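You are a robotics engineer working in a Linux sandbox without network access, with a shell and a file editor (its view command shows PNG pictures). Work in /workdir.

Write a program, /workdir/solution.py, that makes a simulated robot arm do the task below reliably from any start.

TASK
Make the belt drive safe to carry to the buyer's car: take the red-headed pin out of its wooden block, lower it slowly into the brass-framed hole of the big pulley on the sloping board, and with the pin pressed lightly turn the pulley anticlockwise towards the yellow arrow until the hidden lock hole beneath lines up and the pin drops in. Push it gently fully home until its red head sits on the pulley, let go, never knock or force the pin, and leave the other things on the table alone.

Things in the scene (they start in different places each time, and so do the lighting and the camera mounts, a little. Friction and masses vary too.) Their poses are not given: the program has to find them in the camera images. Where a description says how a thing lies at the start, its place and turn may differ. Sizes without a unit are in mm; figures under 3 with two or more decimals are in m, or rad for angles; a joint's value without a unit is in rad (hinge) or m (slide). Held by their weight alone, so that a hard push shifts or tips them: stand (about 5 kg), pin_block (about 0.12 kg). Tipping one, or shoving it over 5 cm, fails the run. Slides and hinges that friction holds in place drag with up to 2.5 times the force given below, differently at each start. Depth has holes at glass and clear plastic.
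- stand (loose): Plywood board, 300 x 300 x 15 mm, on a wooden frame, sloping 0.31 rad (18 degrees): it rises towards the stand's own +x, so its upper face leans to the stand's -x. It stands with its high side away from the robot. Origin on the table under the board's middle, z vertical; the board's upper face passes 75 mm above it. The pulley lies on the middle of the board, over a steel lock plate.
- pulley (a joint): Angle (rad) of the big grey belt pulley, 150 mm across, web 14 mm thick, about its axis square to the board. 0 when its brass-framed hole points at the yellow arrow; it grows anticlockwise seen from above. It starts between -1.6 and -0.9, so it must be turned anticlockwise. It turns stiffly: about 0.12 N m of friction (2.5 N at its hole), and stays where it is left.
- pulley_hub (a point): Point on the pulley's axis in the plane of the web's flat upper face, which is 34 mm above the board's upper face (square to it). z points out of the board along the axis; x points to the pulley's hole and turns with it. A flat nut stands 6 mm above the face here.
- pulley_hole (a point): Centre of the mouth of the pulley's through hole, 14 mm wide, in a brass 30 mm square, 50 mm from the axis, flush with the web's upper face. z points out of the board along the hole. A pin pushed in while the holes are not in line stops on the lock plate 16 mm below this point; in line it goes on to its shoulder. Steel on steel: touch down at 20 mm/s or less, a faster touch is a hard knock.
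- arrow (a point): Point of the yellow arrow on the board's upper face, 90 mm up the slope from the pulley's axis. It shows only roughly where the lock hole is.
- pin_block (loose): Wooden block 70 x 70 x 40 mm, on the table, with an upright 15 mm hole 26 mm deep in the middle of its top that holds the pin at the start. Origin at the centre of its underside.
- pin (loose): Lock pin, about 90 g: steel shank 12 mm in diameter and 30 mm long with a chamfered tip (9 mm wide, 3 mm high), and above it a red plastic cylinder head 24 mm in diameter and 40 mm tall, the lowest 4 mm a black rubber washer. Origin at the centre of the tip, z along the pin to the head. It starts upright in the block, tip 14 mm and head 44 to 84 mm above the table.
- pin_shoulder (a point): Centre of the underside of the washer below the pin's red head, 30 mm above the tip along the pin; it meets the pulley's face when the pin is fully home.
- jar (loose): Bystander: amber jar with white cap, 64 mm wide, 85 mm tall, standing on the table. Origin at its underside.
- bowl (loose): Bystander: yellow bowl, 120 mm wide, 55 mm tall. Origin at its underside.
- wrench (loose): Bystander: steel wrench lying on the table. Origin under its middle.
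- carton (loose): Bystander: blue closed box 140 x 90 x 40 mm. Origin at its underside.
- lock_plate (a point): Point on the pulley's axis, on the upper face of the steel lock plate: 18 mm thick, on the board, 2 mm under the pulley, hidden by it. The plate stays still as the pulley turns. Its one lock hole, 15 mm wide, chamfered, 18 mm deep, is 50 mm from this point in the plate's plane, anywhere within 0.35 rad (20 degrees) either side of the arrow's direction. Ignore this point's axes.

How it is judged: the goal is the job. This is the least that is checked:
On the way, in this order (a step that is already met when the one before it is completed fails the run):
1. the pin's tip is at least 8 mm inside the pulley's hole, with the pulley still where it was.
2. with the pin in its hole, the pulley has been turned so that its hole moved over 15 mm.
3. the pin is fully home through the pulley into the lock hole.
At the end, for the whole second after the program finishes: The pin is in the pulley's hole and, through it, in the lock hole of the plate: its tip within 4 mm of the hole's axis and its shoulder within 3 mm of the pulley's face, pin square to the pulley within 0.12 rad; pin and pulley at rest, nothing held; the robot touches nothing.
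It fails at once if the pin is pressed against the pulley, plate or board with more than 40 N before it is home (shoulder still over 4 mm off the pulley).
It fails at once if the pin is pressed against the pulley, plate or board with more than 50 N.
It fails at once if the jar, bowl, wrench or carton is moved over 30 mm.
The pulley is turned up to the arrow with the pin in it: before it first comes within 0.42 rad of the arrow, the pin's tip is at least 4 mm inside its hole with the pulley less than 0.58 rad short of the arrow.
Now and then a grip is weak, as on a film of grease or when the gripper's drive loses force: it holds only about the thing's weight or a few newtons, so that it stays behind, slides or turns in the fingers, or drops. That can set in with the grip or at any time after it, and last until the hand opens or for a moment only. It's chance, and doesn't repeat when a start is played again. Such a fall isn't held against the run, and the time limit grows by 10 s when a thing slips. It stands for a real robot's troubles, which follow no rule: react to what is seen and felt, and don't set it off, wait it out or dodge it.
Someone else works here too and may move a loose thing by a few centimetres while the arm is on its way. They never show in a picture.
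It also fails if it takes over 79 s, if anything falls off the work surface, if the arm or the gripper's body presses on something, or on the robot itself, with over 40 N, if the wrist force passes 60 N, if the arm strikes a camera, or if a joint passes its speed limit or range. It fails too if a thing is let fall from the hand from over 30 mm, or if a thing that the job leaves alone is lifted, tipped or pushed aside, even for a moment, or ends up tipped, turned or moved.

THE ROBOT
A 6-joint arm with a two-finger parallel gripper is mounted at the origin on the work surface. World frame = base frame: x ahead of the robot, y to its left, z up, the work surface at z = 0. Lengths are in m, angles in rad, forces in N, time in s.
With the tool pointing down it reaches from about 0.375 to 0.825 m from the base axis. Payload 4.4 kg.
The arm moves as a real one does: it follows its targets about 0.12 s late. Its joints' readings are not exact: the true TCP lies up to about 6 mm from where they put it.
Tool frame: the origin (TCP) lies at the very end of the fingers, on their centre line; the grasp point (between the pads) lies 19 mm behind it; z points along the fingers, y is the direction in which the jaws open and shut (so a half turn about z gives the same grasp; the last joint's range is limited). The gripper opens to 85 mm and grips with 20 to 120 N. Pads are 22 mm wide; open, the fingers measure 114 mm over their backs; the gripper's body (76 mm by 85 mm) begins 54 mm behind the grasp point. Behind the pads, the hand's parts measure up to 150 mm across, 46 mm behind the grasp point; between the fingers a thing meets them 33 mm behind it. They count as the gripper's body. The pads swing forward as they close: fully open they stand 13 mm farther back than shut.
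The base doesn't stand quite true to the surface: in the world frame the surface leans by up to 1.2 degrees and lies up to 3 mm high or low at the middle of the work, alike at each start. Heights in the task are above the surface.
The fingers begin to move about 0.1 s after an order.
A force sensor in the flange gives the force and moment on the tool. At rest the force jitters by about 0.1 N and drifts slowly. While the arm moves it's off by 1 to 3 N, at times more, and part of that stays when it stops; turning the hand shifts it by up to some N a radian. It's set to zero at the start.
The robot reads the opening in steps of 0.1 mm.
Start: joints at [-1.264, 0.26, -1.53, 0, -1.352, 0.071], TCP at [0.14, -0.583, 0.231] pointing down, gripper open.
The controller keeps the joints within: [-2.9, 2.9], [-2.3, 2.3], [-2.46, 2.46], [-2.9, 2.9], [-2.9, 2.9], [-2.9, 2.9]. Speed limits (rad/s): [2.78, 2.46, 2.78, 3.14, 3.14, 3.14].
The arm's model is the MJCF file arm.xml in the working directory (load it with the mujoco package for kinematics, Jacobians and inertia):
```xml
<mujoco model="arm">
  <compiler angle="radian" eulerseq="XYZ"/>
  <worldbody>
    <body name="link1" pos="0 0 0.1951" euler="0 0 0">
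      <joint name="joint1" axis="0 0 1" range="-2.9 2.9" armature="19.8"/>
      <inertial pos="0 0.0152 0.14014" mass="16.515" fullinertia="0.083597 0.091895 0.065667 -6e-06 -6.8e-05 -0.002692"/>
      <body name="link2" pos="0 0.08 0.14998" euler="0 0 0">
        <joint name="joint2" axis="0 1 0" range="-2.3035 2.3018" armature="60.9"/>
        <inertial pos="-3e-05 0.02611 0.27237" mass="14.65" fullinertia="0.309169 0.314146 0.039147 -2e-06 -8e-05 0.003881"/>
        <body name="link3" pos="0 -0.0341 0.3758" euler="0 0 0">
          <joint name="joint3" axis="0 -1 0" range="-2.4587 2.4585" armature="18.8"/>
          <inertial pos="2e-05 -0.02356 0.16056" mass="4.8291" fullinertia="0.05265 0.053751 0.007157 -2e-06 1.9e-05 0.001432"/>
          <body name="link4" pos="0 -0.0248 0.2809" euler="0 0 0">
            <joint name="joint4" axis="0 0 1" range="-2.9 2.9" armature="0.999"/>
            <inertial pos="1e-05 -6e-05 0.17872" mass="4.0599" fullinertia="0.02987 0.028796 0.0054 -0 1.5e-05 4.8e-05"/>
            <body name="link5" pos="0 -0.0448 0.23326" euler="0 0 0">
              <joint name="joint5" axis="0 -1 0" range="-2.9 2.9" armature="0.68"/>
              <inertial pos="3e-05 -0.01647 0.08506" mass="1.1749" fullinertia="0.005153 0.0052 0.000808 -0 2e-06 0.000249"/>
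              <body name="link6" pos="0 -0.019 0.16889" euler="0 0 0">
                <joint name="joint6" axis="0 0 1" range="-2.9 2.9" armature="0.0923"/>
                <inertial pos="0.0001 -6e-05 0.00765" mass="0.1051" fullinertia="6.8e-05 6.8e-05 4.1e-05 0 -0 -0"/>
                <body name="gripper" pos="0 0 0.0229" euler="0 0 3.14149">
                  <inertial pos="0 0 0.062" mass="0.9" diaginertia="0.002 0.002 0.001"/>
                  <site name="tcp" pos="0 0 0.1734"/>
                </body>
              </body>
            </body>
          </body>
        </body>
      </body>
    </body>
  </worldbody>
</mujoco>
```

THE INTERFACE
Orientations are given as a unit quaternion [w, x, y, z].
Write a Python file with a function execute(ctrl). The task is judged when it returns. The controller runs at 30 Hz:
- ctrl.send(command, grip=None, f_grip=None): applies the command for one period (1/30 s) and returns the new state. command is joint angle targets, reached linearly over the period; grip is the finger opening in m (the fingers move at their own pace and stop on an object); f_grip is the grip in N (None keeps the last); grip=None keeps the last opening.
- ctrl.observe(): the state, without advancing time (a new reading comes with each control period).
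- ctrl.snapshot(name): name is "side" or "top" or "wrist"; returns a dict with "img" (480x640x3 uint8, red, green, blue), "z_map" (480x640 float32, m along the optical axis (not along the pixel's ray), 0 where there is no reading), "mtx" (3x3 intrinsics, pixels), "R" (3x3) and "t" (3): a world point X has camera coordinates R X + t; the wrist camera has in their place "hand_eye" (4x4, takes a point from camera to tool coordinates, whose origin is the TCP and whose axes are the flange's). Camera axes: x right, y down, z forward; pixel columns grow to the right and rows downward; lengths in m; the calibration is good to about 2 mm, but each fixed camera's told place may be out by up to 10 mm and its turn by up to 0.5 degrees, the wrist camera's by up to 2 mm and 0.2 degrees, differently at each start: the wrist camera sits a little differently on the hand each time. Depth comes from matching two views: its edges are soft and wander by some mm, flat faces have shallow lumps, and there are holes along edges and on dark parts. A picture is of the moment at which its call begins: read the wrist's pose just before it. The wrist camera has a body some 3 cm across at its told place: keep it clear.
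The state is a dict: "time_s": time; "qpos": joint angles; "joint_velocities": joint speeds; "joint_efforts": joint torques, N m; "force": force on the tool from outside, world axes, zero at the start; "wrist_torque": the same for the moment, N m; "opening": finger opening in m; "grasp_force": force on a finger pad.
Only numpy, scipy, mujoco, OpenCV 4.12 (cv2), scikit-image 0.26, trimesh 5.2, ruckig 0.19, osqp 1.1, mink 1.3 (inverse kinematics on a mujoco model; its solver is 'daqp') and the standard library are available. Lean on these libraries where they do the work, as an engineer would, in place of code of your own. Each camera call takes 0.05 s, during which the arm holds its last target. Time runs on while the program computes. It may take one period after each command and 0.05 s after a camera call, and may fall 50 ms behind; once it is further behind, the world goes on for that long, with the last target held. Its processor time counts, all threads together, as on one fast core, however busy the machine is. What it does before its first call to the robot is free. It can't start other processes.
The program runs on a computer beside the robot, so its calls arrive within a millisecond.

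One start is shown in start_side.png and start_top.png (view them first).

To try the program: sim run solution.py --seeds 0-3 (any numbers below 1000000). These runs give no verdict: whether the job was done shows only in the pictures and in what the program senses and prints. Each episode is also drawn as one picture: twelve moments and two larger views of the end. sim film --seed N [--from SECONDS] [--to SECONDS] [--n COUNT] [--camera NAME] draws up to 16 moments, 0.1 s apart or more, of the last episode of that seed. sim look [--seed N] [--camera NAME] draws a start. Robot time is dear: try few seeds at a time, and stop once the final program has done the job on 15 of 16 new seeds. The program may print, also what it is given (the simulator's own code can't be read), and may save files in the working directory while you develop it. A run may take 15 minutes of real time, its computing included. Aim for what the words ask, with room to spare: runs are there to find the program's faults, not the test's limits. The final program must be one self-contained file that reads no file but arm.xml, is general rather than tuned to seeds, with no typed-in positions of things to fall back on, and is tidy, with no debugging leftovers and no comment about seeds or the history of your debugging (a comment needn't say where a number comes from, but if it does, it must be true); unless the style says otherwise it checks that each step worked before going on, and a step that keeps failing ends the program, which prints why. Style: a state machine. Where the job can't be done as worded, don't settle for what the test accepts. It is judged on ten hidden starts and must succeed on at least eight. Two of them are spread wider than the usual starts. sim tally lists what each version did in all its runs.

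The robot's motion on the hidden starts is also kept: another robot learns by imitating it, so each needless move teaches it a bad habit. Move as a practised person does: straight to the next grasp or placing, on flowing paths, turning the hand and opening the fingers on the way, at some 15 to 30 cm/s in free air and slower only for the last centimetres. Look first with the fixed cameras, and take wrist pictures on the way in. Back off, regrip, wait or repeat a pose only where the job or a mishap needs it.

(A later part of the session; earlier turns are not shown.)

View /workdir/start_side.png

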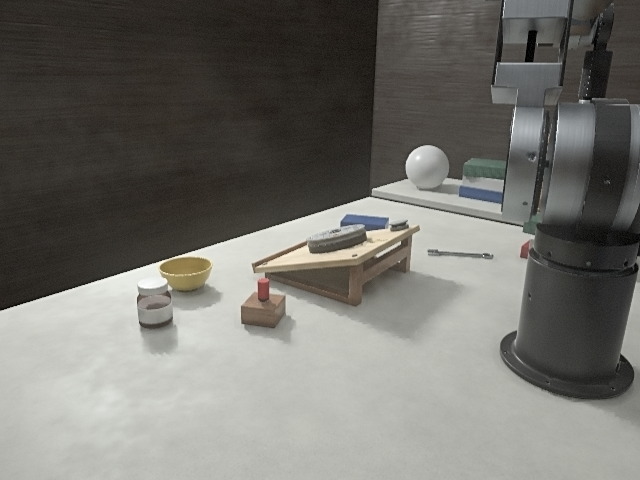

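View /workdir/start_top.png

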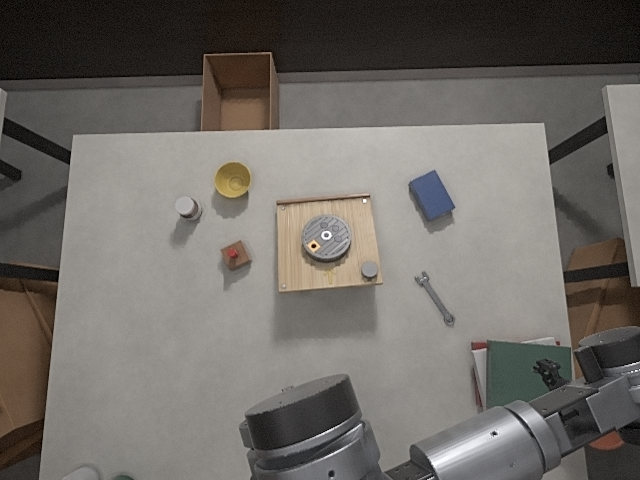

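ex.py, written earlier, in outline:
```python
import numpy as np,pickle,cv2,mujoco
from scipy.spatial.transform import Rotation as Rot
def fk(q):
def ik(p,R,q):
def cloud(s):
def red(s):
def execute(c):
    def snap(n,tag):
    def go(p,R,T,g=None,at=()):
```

```bash
cd /workdir; cat > an3.py <<'E'
import pickle,glob,cv2,numpy as np
from ex import *
np.set_printoptions(precision=4,suppress=True,linewidth=160)
try:
    import matplotlib; print('mpl')
except Exception as e: print(e)
rows=[]
for j,f in enumerate(sorted(glob.glob('d/e_*'))):
    S,L=pickle.load(open(f,'rb'))
    N=-fk(L[-1][0]['qpos'])[1][:,2]
    for o,c,a in L[:-75:12]: print('%.2f'%o['time_s'],c,(a-c)*1e3,o['force'].round(1),o['opening'],round(o['grasp_force'],1))
    for o,c,a in L[-75:-50]+L[-50::3]: print('%.2f'%o['time_s'],'%.2f %.2f'%((c-L[-1][1])@N*1e3,(a-L[-1][1])@N*1e3),'%.2f'%(o['force']@N),o['force'].round(1),o['wrist_torque'].round(2))
    r=[];r2=[];r3=[]
    for s in S:
        if s['tag'] in('pin2','lifted','h1','held'):
            r.append(cv2.resize(s['img'][220:440,290:470,::-1],None,fx=2.5,fy=2.5,interpolation=0))
            z=s['z_map'][220:440,290:470];r2.append(cv2.resize(cv2.applyColorMap(np.clip((z-.08)/.2*255,0,255).astype('u1'),2),None,fx=2.5,fy=2.5,interpolation=0))
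    rows+=[np.hstack(r),np.hstack(r2)]
cv2.imwrite('a.png',np.vstack(rows))
E
python3 an3.py
```

View /workdir/a.png

```text
No module named 'matplotlib'
0.13 [ 0.1401 -0.5831  0.2307] [-0.0045 -0.0041 -0.0025] [-0.2 -0.2  0.1] 0.085405 0.0
0.53 [ 0.1498 -0.5721  0.2312] [-6.9093 -7.8396 -1.1962] [-0.7  0.2 -1. ] 0.050025 0.0
0.93 [ 0.1949 -0.5213  0.2333] [-16.8024 -18.9389  -0.029 ] [-1.7 -0.6 -1.6] 0.050025 0.0
1.33 [ 0.2768 -0.4288  0.2372] [-26.6654 -29.6351   0.0986] [-4.3  0.2 -0.7] 0.050025 0.0
1.73 [ 0.3768 -0.3161  0.242 ] [-27.6192 -34.218    1.2381] [-3.4  0.3 -0.6] 0.050025 0.0
2.13 [ 0.4675 -0.2138  0.2463] [-26.2137 -25.0758   0.067 ] [-6.5 -1.   0.1] 0.050025 0.0
2.53 [ 0.5259 -0.1478  0.249 ] [-15.0524 -12.5287  -0.7184] [-9.5 -2.7  0.2] 0.050025 0.0
2.93 [ 0.5455 -0.1258  0.25  ] [-2.4177 -2.7761 -0.6834] [-6.8 -2.5 -0.4] 0.050025 0.0
3.33 [ 0.5461 -0.1251  0.25  ] [-0.353  -0.3928 -0.1445] [-7.4 -3.4 -0.6] 0.050025 0.0
3.78 [ 0.5442 -0.1073  0.2466] [  3.0548 -12.3606   3.5459] [-7.5 -4.6  0.3] 0.050025 0.0
4.18 [0.532  0.0059 0.2249] [  4.5411 -43.3318   9.1533] [-7.6 -6.  -0.3] 0.050025 0.0
4.63 [0.5125 0.187  0.1901] [  3.1369 -47.5765  14.4207] [-7.3 -5.4 -0.2] 0.050025 0.0
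5.08 [0.4969 0.332  0.1623] [ -2.6649 -35.3503   4.9795] [-8.6 -5.9 -1.6] 0.050025 0.0
5.48 [0.4922 0.3752 0.154 ] [-1.8858 -4.3039 -1.0702] [-8.6 -5.9 -0.8] 0.050025 0.0
5.93 [0.4922 0.3754 0.154 ] [-0.5239 -1.1833 -0.8651] [-8.7 -5.9 -0.8] 0.050025 0.0
6.33 [0.4922 0.3766 0.1189] [ 5.8985  4.713  24.6815] [-8.5 -6.1  1.2] 0.050025 0.0
6.73 [0.4922 0.3771 0.1049] [-1.8328 -1.6014 -4.8331] [-8.3 -5.7 -0.3] 0.050025 0.0
7.18 [0.4922 0.3771 0.1011] [0.0526 0.0606 3.4451] [-9.  -5.5 -0.3] 0.050025 0.0
7.58 [0.4922 0.3771 0.0731] [ 1.1812  1.0562 11.6752] [-7.5 -6.  -0.9] 0.050025 0.0
7.98 [0.4922 0.3771 0.0619] [-0.5103 -0.4382 -0.9321] [-8.5 -6.3 -0.3] 0.050025 0.0
8.43 [0.4922 0.3771 0.0619] [-0.2508 -0.2074 -0.933 ] [-8.4 -6.1 -0. ] 0.0464 0.0
8.83 [0.4922 0.3771 0.0619] [-0.1962 -0.1807 -0.861 ] [-8.6 -6.9 10.9] 0.02204 58.2
9.23 [0.4922 0.3771 0.0619] [-0.1969 -0.1814 -0.8612] [-8.6 -6.8 10.8] 0.02204 58.2
9.68 [0.4922 0.3771 0.0675] [-0.032  -0.0147 -5.8932] [-8.4 -6.8 -1.1] 0.021895 58.7
10.08 [0.4922 0.3771 0.1032] [ -2.9716  -2.6026 -16.7575] [-8.5 -5.1 -1.6] 0.021895 58.7
10.48 [0.4922 0.3771 0.1604] [  0.0015   0.0214 -16.21  ] [-8.3 -5.8 -1. ] 0.021895 58.7
10.88 [0.4922 0.3771 0.2062] [ 0.3487  0.3263 -9.6162] [-8.5 -6.  -0.6] 0.021895 58.7
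11.28 [0.4922 0.3771 0.2198] [ 0.0984  0.1067 -1.2288] [-9.3 -6.3 -1.7] 0.021895 58.7
11.73 [0.4954 0.3606 0.2198] [-2.3437 14.5065  1.2826] [-8.3 -5.9 -1.5] 0.021895 58.7
12.13 [0.5153 0.2557 0.2196] [-6.426  41.2912  2.8893] [-8.8 -5.1 -1.6] 0.021895 58.7
12.53 [0.5472 0.0877 0.2191] [-12.8442  48.932    4.781 ] [-8.9 -2.   0.5] 0.021895 58.8
12.98 [ 0.5728 -0.0467  0.2187] [-9.6975 31.3338  1.5675] [-8.6 -4.3  0.8] 0.021895 58.8
13.38 [ 0.5804 -0.0868  0.2186] [-1.7711  3.727   0.1635] [-7.7 -4.2  0.4] 0.021895 58.8
13.83 [ 0.5804 -0.0869  0.2186] [-0.5088  0.7424  0.4893] [-8.6 -4.   0.8] 0.021895 58.8
14.23 [ 0.5754 -0.0852  0.2025] [ 5.7543 -1.2772 12.3093] [-8.3 -4.   2.1] 0.021895 58.8
14.63 [ 0.5676 -0.0824  0.1774] [-0.5164 -2.2641  1.7835] [-7.9 -4.4  0.4] 0.021895 58.8
15.03 [ 0.5672 -0.0822  0.1759] [ 0.1064 -0.6446  0.5023] [-7.9 -4.2  1.1] 0.021895 58.8
15.58 [ 0.5572 -0.0821  0.179 ] [ 6.3438  0.0175 -3.6107] [-6.9 -4.7  0.8] 0.021895 58.8
15.98 [ 0.5387 -0.082   0.1848] [2.691  2.3905 2.3185] [-7.9 -3.2  1.1] 0.021895 58.8
16.38 [ 0.5384 -0.082   0.1845] [0.2648 0.3046 1.6228] [-8.6 -4.1  1.3] 0.021895 58.8
16.78 [ 0.5375 -0.0816  0.1815] [ 0.7555 -0.03    0.9101] [-8.  -4.   0.6] 0.021895 58.8
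17.18 [ 0.5365 -0.0813  0.1785] [ 0.2138 -0.1886  0.5206] [-8.  -4.   1.3] 0.021895 58.8
17.58 [ 0.5356 -0.081   0.1754] [ 0.0936 -0.397   0.4568] [-8.4 -4.7  0.3] 0.021895 58.8
17.98 [ 0.5347 -0.0806  0.1724] [ 0.0611 -0.6166  0.4792] [-8.1 -3.8  1.3] 0.021895 58.8
18.38 [ 0.5337 -0.0803  0.1693] [ 0.0461 -0.8389  0.533 ] [-7.4 -4.   1.4] 0.021895 58.8
18.78 [ 0.5328 -0.0799  0.1663] [ 0.1565 -0.4644  0.6541] [-8.  -3.5  1.3] 0.021895 58.8
19.18 [ 0.5318 -0.0796  0.1633] [ 0.1865 -0.5296  0.7661] [-8.1 -4.1  1.3] 0.021895 58.8
19.32 0.93 1.81 -1.19 [-8.  -3.9  0.8] [-0.18  0.01  0.13]
19.35 0.67 1.56 -1.48 [-8.2 -4.1  0.5] [-0.2   0.01  0.13]
19.38 0.40 1.31 -1.32 [-8.4 -3.8  0.8] [-0.19  0.02  0.12]
19.42 0.13 1.05 -0.96 [-8.  -4.1  1. ] [-0.2   0.02  0.13]
19.45 -0.13 0.80 -0.93 [-8.1 -3.9  1.1] [-0.2   0.01  0.13]
19.48 -0.40 0.54 -1.28 [-8.  -3.7  0.7] [-0.17  0.01  0.13]
19.52 -0.67 0.29 -0.43 [-7.6 -3.8  1.5] [-0.17  0.    0.13]
19.55 -0.93 0.04 -0.95 [-7.6 -3.7  0.9] [-0.16 -0.01  0.12]
19.58 -1.20 -0.21 -0.60 [-7.1 -3.4  1.2] [-0.16 -0.    0.12]
19.62 -1.47 -0.47 -0.24 [-7.1 -3.3  1.6] [-0.17 -0.02  0.12]
19.65 -1.73 -0.72 0.07 [-7.4 -3.3  2. ] [-0.15  0.01  0.11]
19.68 -2.00 -0.89 8.72 [-5.3 -3.9 10.4] [-0.07  0.08  0.1 ]
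19.72 -2.00 -1.00 14.85 [-4.1 -4.5 16.4] [-0.03  0.18  0.11]
19.75 -2.00 -1.04 16.19 [-4.  -4.7 17.8] [0.02 0.28 0.09]
19.78 -2.00 -1.05 16.53 [-3.7 -4.3 18.1] [0.02 0.35 0.1 ]
19.82 -2.00 -1.05 16.43 [-4.4 -4.7 18.1] [0.03 0.39 0.11]
19.85 -2.00 -1.05 16.09 [-4.5 -4.5 17.8] [0.04 0.42 0.12]
19.88 -2.00 -1.05 16.27 [-4.5 -4.3 18. ] [0.04 0.44 0.11]
19.92 -2.00 -1.05 16.18 [-4.4 -4.5 17.9] [0.04 0.44 0.1 ]
19.95 -2.00 -1.05 16.33 [-4.7 -4.5 18.1] [0.05 0.46 0.1 ]
19.98 -2.00 -1.05 16.13 [-4.8 -4.5 18. ] [0.06 0.45 0.1 ]
20.02 -2.00 -1.05 16.16 [-4.5 -4.3 17.9] [0.06 0.45 0.1 ]
20.05 -2.00 -1.05 16.03 [-4.7 -4.4 17.8] [0.06 0.45 0.1 ]
20.08 -2.00 -1.05 16.20 [-4.8 -4.3 18.1] [0.07 0.45 0.1 ]
20.12 -2.00 -1.05 16.36 [-4.8 -4.3 18.2] [0.06 0.45 0.11]
20.15 -2.00 -1.05 16.49 [-4.3 -4.6 18.2] [0.06 0.45 0.1 ]
20.25 -2.00 -1.05 16.30 [-4.5 -4.3 18.1] [0.07 0.45 0.11]
20.40 -2.00 -1.05 16.16 [-4.8 -4.4 18. ] [0.07 0.45 0.1 ]
20.50 -1.98 -1.05 16.32 [-4.2 -4.4 18. ] [0.06 0.45 0.1 ]
20.60 -1.92 -1.05 16.41 [-4.3 -4.5 18.1] [0.06 0.45 0.1 ]
20.70 -1.80 -1.05 16.21 [-4.5 -4.2 18. ] [0.07 0.45 0.1 ]
20.80 -1.64 -1.05 16.30 [-4.3 -4.4 18. ] [0.07 0.45 0.1 ]
20.90 -1.44 -1.05 16.31 [-4.3 -4.4 18. ] [0.06 0.45 0.1 ]
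21.00 -1.21 -1.05 16.33 [-4.6 -4.4 18.1] [0.05 0.44 0.11]
21.10 -0.96 -1.05 16.43 [-4.7 -4.2 18.3] [0.07 0.45 0.11]
21.20 -0.71 -1.05 16.27 [-4.5 -4.1 18.1] [0.07 0.44 0.11]
21.30 -0.49 -1.05 16.23 [-4.4 -4.1 18. ] [0.06 0.46 0.1 ]
21.40 -0.30 -1.05 16.39 [-4.4 -4.1 18.1] [0.06 0.45 0.1 ]
21.50 -0.15 -1.05 16.17 [-4.6 -4.3 18. ] [0.05 0.44 0.1 ]
21.60 -0.06 -1.05 16.58 [-4.2 -4.5 18.2] [0.06 0.45 0.11]
21.70 -0.01 -1.05 16.11 [-4.6 -4.4 17.9] [0.06 0.45 0.09]
21.80 -0.00 -1.05 16.32 [-4.3 -4.4 18. ] [0.07 0.44 0.1 ]
0.13 [ 0.1401 -0.5831  0.2307] [-0.0053 -0.0058  0.0001] [ 0.   0.  -0.2] 0.085405 0.0
0.53 [ 0.15   -0.5729  0.2312] [-7.0004 -7.4489 -1.0747] [-1.1  0.3  0.4] 0.050025 0.0
0.93 [ 0.196  -0.5258  0.2333] [-17.1609 -17.5087  -0.0394] [-0.9  0.5 -0.7] 0.050025 0.0
1.33 [ 0.2797 -0.4402  0.2372] [-27.2054 -27.3513   0.0885] [1.9 0.8 0.9] 0.050025 0.0
1.73 [ 0.3816 -0.3358  0.242 ] [-28.6065 -31.38     1.1292] [ 1.3  3.6 -0.4] 0.050025 0.0
2.13 [ 0.4742 -0.241   0.2463] [-26.3322 -23.0563   0.3786] [ 0.4  6.1 -0.4] 0.050025 0.0
2.53 [ 0.5339 -0.1799  0.249 ] [-15.0658 -11.3353  -0.5916] [ 1.6  6.1 -0.1] 0.050025 0.0
2.93 [ 0.5538 -0.1595  0.25  ] [-2.5248 -2.6112 -0.9442] [1.1 5.5 0.3] 0.050025 0.0
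3.33 [ 0.5545 -0.1588  0.25  ] [-0.3384 -0.3701 -0.0309] [ 1.7  5.8 -0.2] 0.050025 0.0
3.78 [ 0.5564 -0.1476  0.2466] [-0.8934 -7.6481  3.6713] [ 1.7  6.  -0.6] 0.050025 0.0
4.18 [ 0.5684 -0.0763  0.2249] [ -4.5991 -26.6364   9.482 ] [ 1.6  4.6 -0.2] 0.050025 0.0
4.63 [0.5878 0.0379 0.1901] [ -7.0653 -28.8912   9.8967] [3.3 5.5 0.2] 0.050025 0.0
5.08 [0.6033 0.1293 0.1623] [ -7.2044 -21.0047   3.7391] [ 0.7  7.1 -0. ] 0.050025 0.0
5.48 [0.6079 0.1565 0.154 ] [-1.1428 -2.2549 -1.2192] [ 1.3  7.  -0.5] 0.050025 0.0
5.93 [0.6079 0.1566 0.1539] [-0.3752 -0.5928 -0.8492] [ 1.   6.2 -0.1] 0.050025 0.0
6.33 [0.6144 0.1477 0.1167] [ 3.2894  9.6084 25.3957] [1.1 7.1 0.4] 0.050025 0.0
6.73 [0.617  0.1441 0.1019] [-2.4339 -0.8705 -5.6405] [1.  6.5 0.3] 0.050025 0.0
7.18 [0.617  0.1441 0.0981] [ 0.41   -0.0011  3.9591] [ 0.7  6.3 -0.7] 0.050025 0.0
7.58 [0.617  0.1441 0.0701] [ 1.0574  0.196  11.1054] [1.3 6.5 0.1] 0.050025 0.0
7.98 [0.617  0.1441 0.0589] [-0.6273 -0.3192 -0.8994] [1.8 5.8 0.4] 0.050025 0.0
8.43 [0.617  0.1441 0.0589] [-0.2969 -0.2191 -0.8957] [1.9 6.6 0.3] 0.0464 0.0
8.83 [0.617  0.1441 0.0589] [-0.2365 -0.2025 -0.8228] [ 1.   7.3 11.4] 0.021895 58.2
9.23 [0.617  0.1441 0.0589] [-0.2389 -0.2024 -0.8238] [ 1.2  7.4 11.2] 0.021895 58.2
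9.68 [0.617  0.1441 0.0645] [-0.1204 -0.1642 -6.0834] [ 1.7  6.4 -0.5] 0.021895 58.7
10.08 [0.617  0.1441 0.1002] [ -3.6634  -1.2442 -16.7881] [ 2.6  6.3 -1.2] 0.021895 58.7
10.48 [0.617  0.1441 0.1574] [  0.0357  -0.1129 -16.2398] [ 2.3  6.5 -0.2] 0.021895 58.7
10.88 [0.617  0.1441 0.2032] [ 0.4834  0.0263 -9.5924] [ 2.   6.1 -1.1] 0.021895 58.7
11.28 [0.617  0.1441 0.2168] [ 0.1596 -0.0736 -1.2383] [ 1.5  5.8 -0.9] 0.021895 58.7
11.73 [0.6151 0.1351 0.2164] [ 0.5351  7.8545 -0.0332] [ 1.9  6.8 -1.7] 0.021895 58.7
12.13 [0.603  0.0779 0.2135] [ 5.0068 21.9481  4.6525] [ 1.9  7.1 -1.4] 0.021895 58.7
12.53 [ 0.5837 -0.0136  0.2089] [ 5.838  26.5033  2.8645] [ 1.9  6.3 -1.1] 0.021895 58.7
12.98 [ 0.5681 -0.0868  0.2053] [ 3.1728 16.3581  0.9642] [ 3.3  4.9 -1.9] 0.021895 58.7
13.38 [ 0.5635 -0.1087  0.2042] [ 0.3468  1.6457 -0.8769] [ 2.7  6.2 -2.3] 0.021895 58.7
13.83 [ 0.5635 -0.1088  0.2041] [-0.1656  0.3368 -0.4696] [ 3.1  6.5 -2.1] 0.021895 58.7
14.23 [ 0.5584 -0.1097  0.188 ] [ 5.8403  0.2357 11.6273] [ 3.   6.3 -0.8] 0.021895 58.7
14.63 [ 0.5506 -0.1113  0.1628] [0.2017 0.3166 3.2901] [ 2.7  6.5 -2.4] 0.021895 58.7
15.03 [ 0.5501 -0.1114  0.1613] [ 0.1409 -0.0305  0.4064] [ 2.4  5.9 -2. ] 0.021895 58.7
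15.58 [ 0.5415 -0.1164  0.1643] [ 5.6359  3.3468 -2.9593] [ 2.3  5.6 -3.2] 0.021895 58.7
15.98 [ 0.5254 -0.1257  0.1699] [2.05   0.8379 1.7014] [ 2.1  5.7 -2.2] 0.021895 58.7
16.38 [ 0.5252 -0.1258  0.1697] [ 0.4922 -0.1644  2.2272] [ 2.6  5.4 -2. ] 0.021895 58.7
16.78 [ 0.5242 -0.126   0.1666] [0.5278 0.1186 0.8515] [ 2.3  5.7 -2.3] 0.021895 58.7
17.18 [ 0.5233 -0.1262  0.1636] [0.4172 0.4191 0.9179] [ 2.2  6.8 -2. ] 0.021895 58.7
17.48 0.93 2.16 -0.96 [ 3.   6.4 -2.3] [ 0.12 -0.26  0.09]
17.52 0.67 1.90 -1.04 [ 3.1  6.  -2.4] [ 0.13 -0.25  0.09]
17.55 0.40 1.65 -1.22 [ 2.6  6.3 -2.5] [ 0.11 -0.25  0.1 ]
17.58 0.13 1.40 -0.89 [ 3.   6.4 -2.3] [ 0.13 -0.27  0.1 ]
17.62 -0.13 1.14 -1.18 [ 2.5  6.6 -2.4] [ 0.12 -0.25  0.11]
17.65 -0.40 0.90 -1.28 [ 2.4  6.1 -2.5] [ 0.13 -0.25  0.09]
17.68 -0.67 0.66 -1.47 [ 2.2  6.4 -2.6] [ 0.12 -0.25  0.1 ]
17.72 -0.93 0.36 -1.28 [ 2.7  6.9 -2.6] [ 0.12 -0.25  0.1 ]
17.75 -1.20 0.01 -0.70 [ 2.9  6.7 -2. ] [ 0.14 -0.25  0.11]
17.78 -1.47 -0.37 -0.73 [ 2.9  7.3 -2.1] [ 0.14 -0.27  0.11]
17.82 -1.73 -0.78 -1.07 [ 2.5  6.8 -2.3] [ 0.12 -0.27  0.11]
17.85 -2.00 -1.14 7.30 [5.2 7.5 5.6] [ 0.14 -0.19  0.09]
17.88 -2.00 -1.32 17.69 [ 7.8  8.2 15.6] [ 0.2  -0.12  0.06]
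17.92 -2.00 -1.37 17.48 [ 7.4  8.3 15.5] [0.21 0.02 0.06]
17.95 -2.00 -1.37 17.30 [ 6.6  8.4 15.6] [0.23 0.06 0.05]
17.98 -2.00 -1.37 17.01 [ 6.4  8.4 15.3] [0.24 0.1  0.03]
18.02 -2.00 -1.37 17.17 [ 6.2  8.4 15.6] [0.27 0.13 0.04]
18.05 -2.00 -1.37 17.30 [ 6.3  8.4 15.7] [0.27 0.13 0.03]
18.08 -2.00 -1.37 17.23 [ 6.4  8.3 15.6] [0.26 0.15 0.03]
18.12 -2.00 -1.37 17.28 [ 6.5  8.3 15.6] [0.27 0.16 0.03]
18.15 -2.00 -1.37 17.02 [ 6.2  8.4 15.4] [0.26 0.15 0.03]
18.18 -2.00 -1.37 17.43 [ 6.1  8.4 15.9] [0.27 0.16 0.02]
18.22 -2.00 -1.37 17.51 [ 6.3  8.5 15.9] [0.27 0.15 0.02]
18.25 -2.00 -1.37 17.42 [ 6.4  8.2 15.8] [0.26 0.16 0.04]
18.28 -2.00 -1.37 17.64 [ 6.3  8.3 16.1] [0.28 0.15 0.02]
18.32 -2.00 -1.37 17.16 [ 6.1  8.4 15.6] [0.27 0.17 0.03]
18.42 -2.00 -1.37 17.15 [ 5.9  8.3 15.6] [0.28 0.16 0.03]
18.57 -2.00 -1.37 17.52 [ 6.1  8.5 16. ] [0.27 0.16 0.03]
18.67 -1.98 -1.37 17.02 [ 6.1  8.2 15.4] [0.27 0.16 0.04]
18.77 -1.92 -1.36 17.48 [ 6.4  8.7 15.8] [0.26 0.16 0.03]
18.87 -1.80 -1.37 17.36 [ 6.4  8.1 15.7] [0.27 0.15 0.03]
18.97 -1.64 -1.37 17.25 [ 6.3  8.2 15.6] [0.27 0.17 0.02]
19.07 -1.44 -1.37 17.43 [ 6.3  8.3 15.8] [0.27 0.15 0.03]
19.17 -1.21 -1.37 17.25 [ 6.1  8.2 15.7] [0.27 0.15 0.02]
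19.27 -0.96 -1.37 17.15 [ 6.   8.  15.6] [0.26 0.16 0.03]
19.37 -0.71 -1.37 17.17 [ 6.1  8.  15.6] [0.27 0.15 0.03]
19.47 -0.49 -1.37 17.30 [ 6.1  8.1 15.7] [0.28 0.16 0.03]
19.57 -0.30 -1.37 17.41 [ 6.2  8.2 15.8] [0.27 0.14 0.03]
19.67 -0.15 -1.37 17.22 [ 6.1  8.3 15.6] [0.27 0.15 0.02]
19.77 -0.06 -1.37 16.90 [ 6.   8.2 15.4] [0.27 0.16 0.03]
19.87 -0.01 -1.37 17.24 [ 6.2  8.4 15.6] [0.26 0.16 0.03]
19.97 -0.00 -1.37 17.33 [ 6.3  8.6 15.7] [0.26 0.17 0.03]
```

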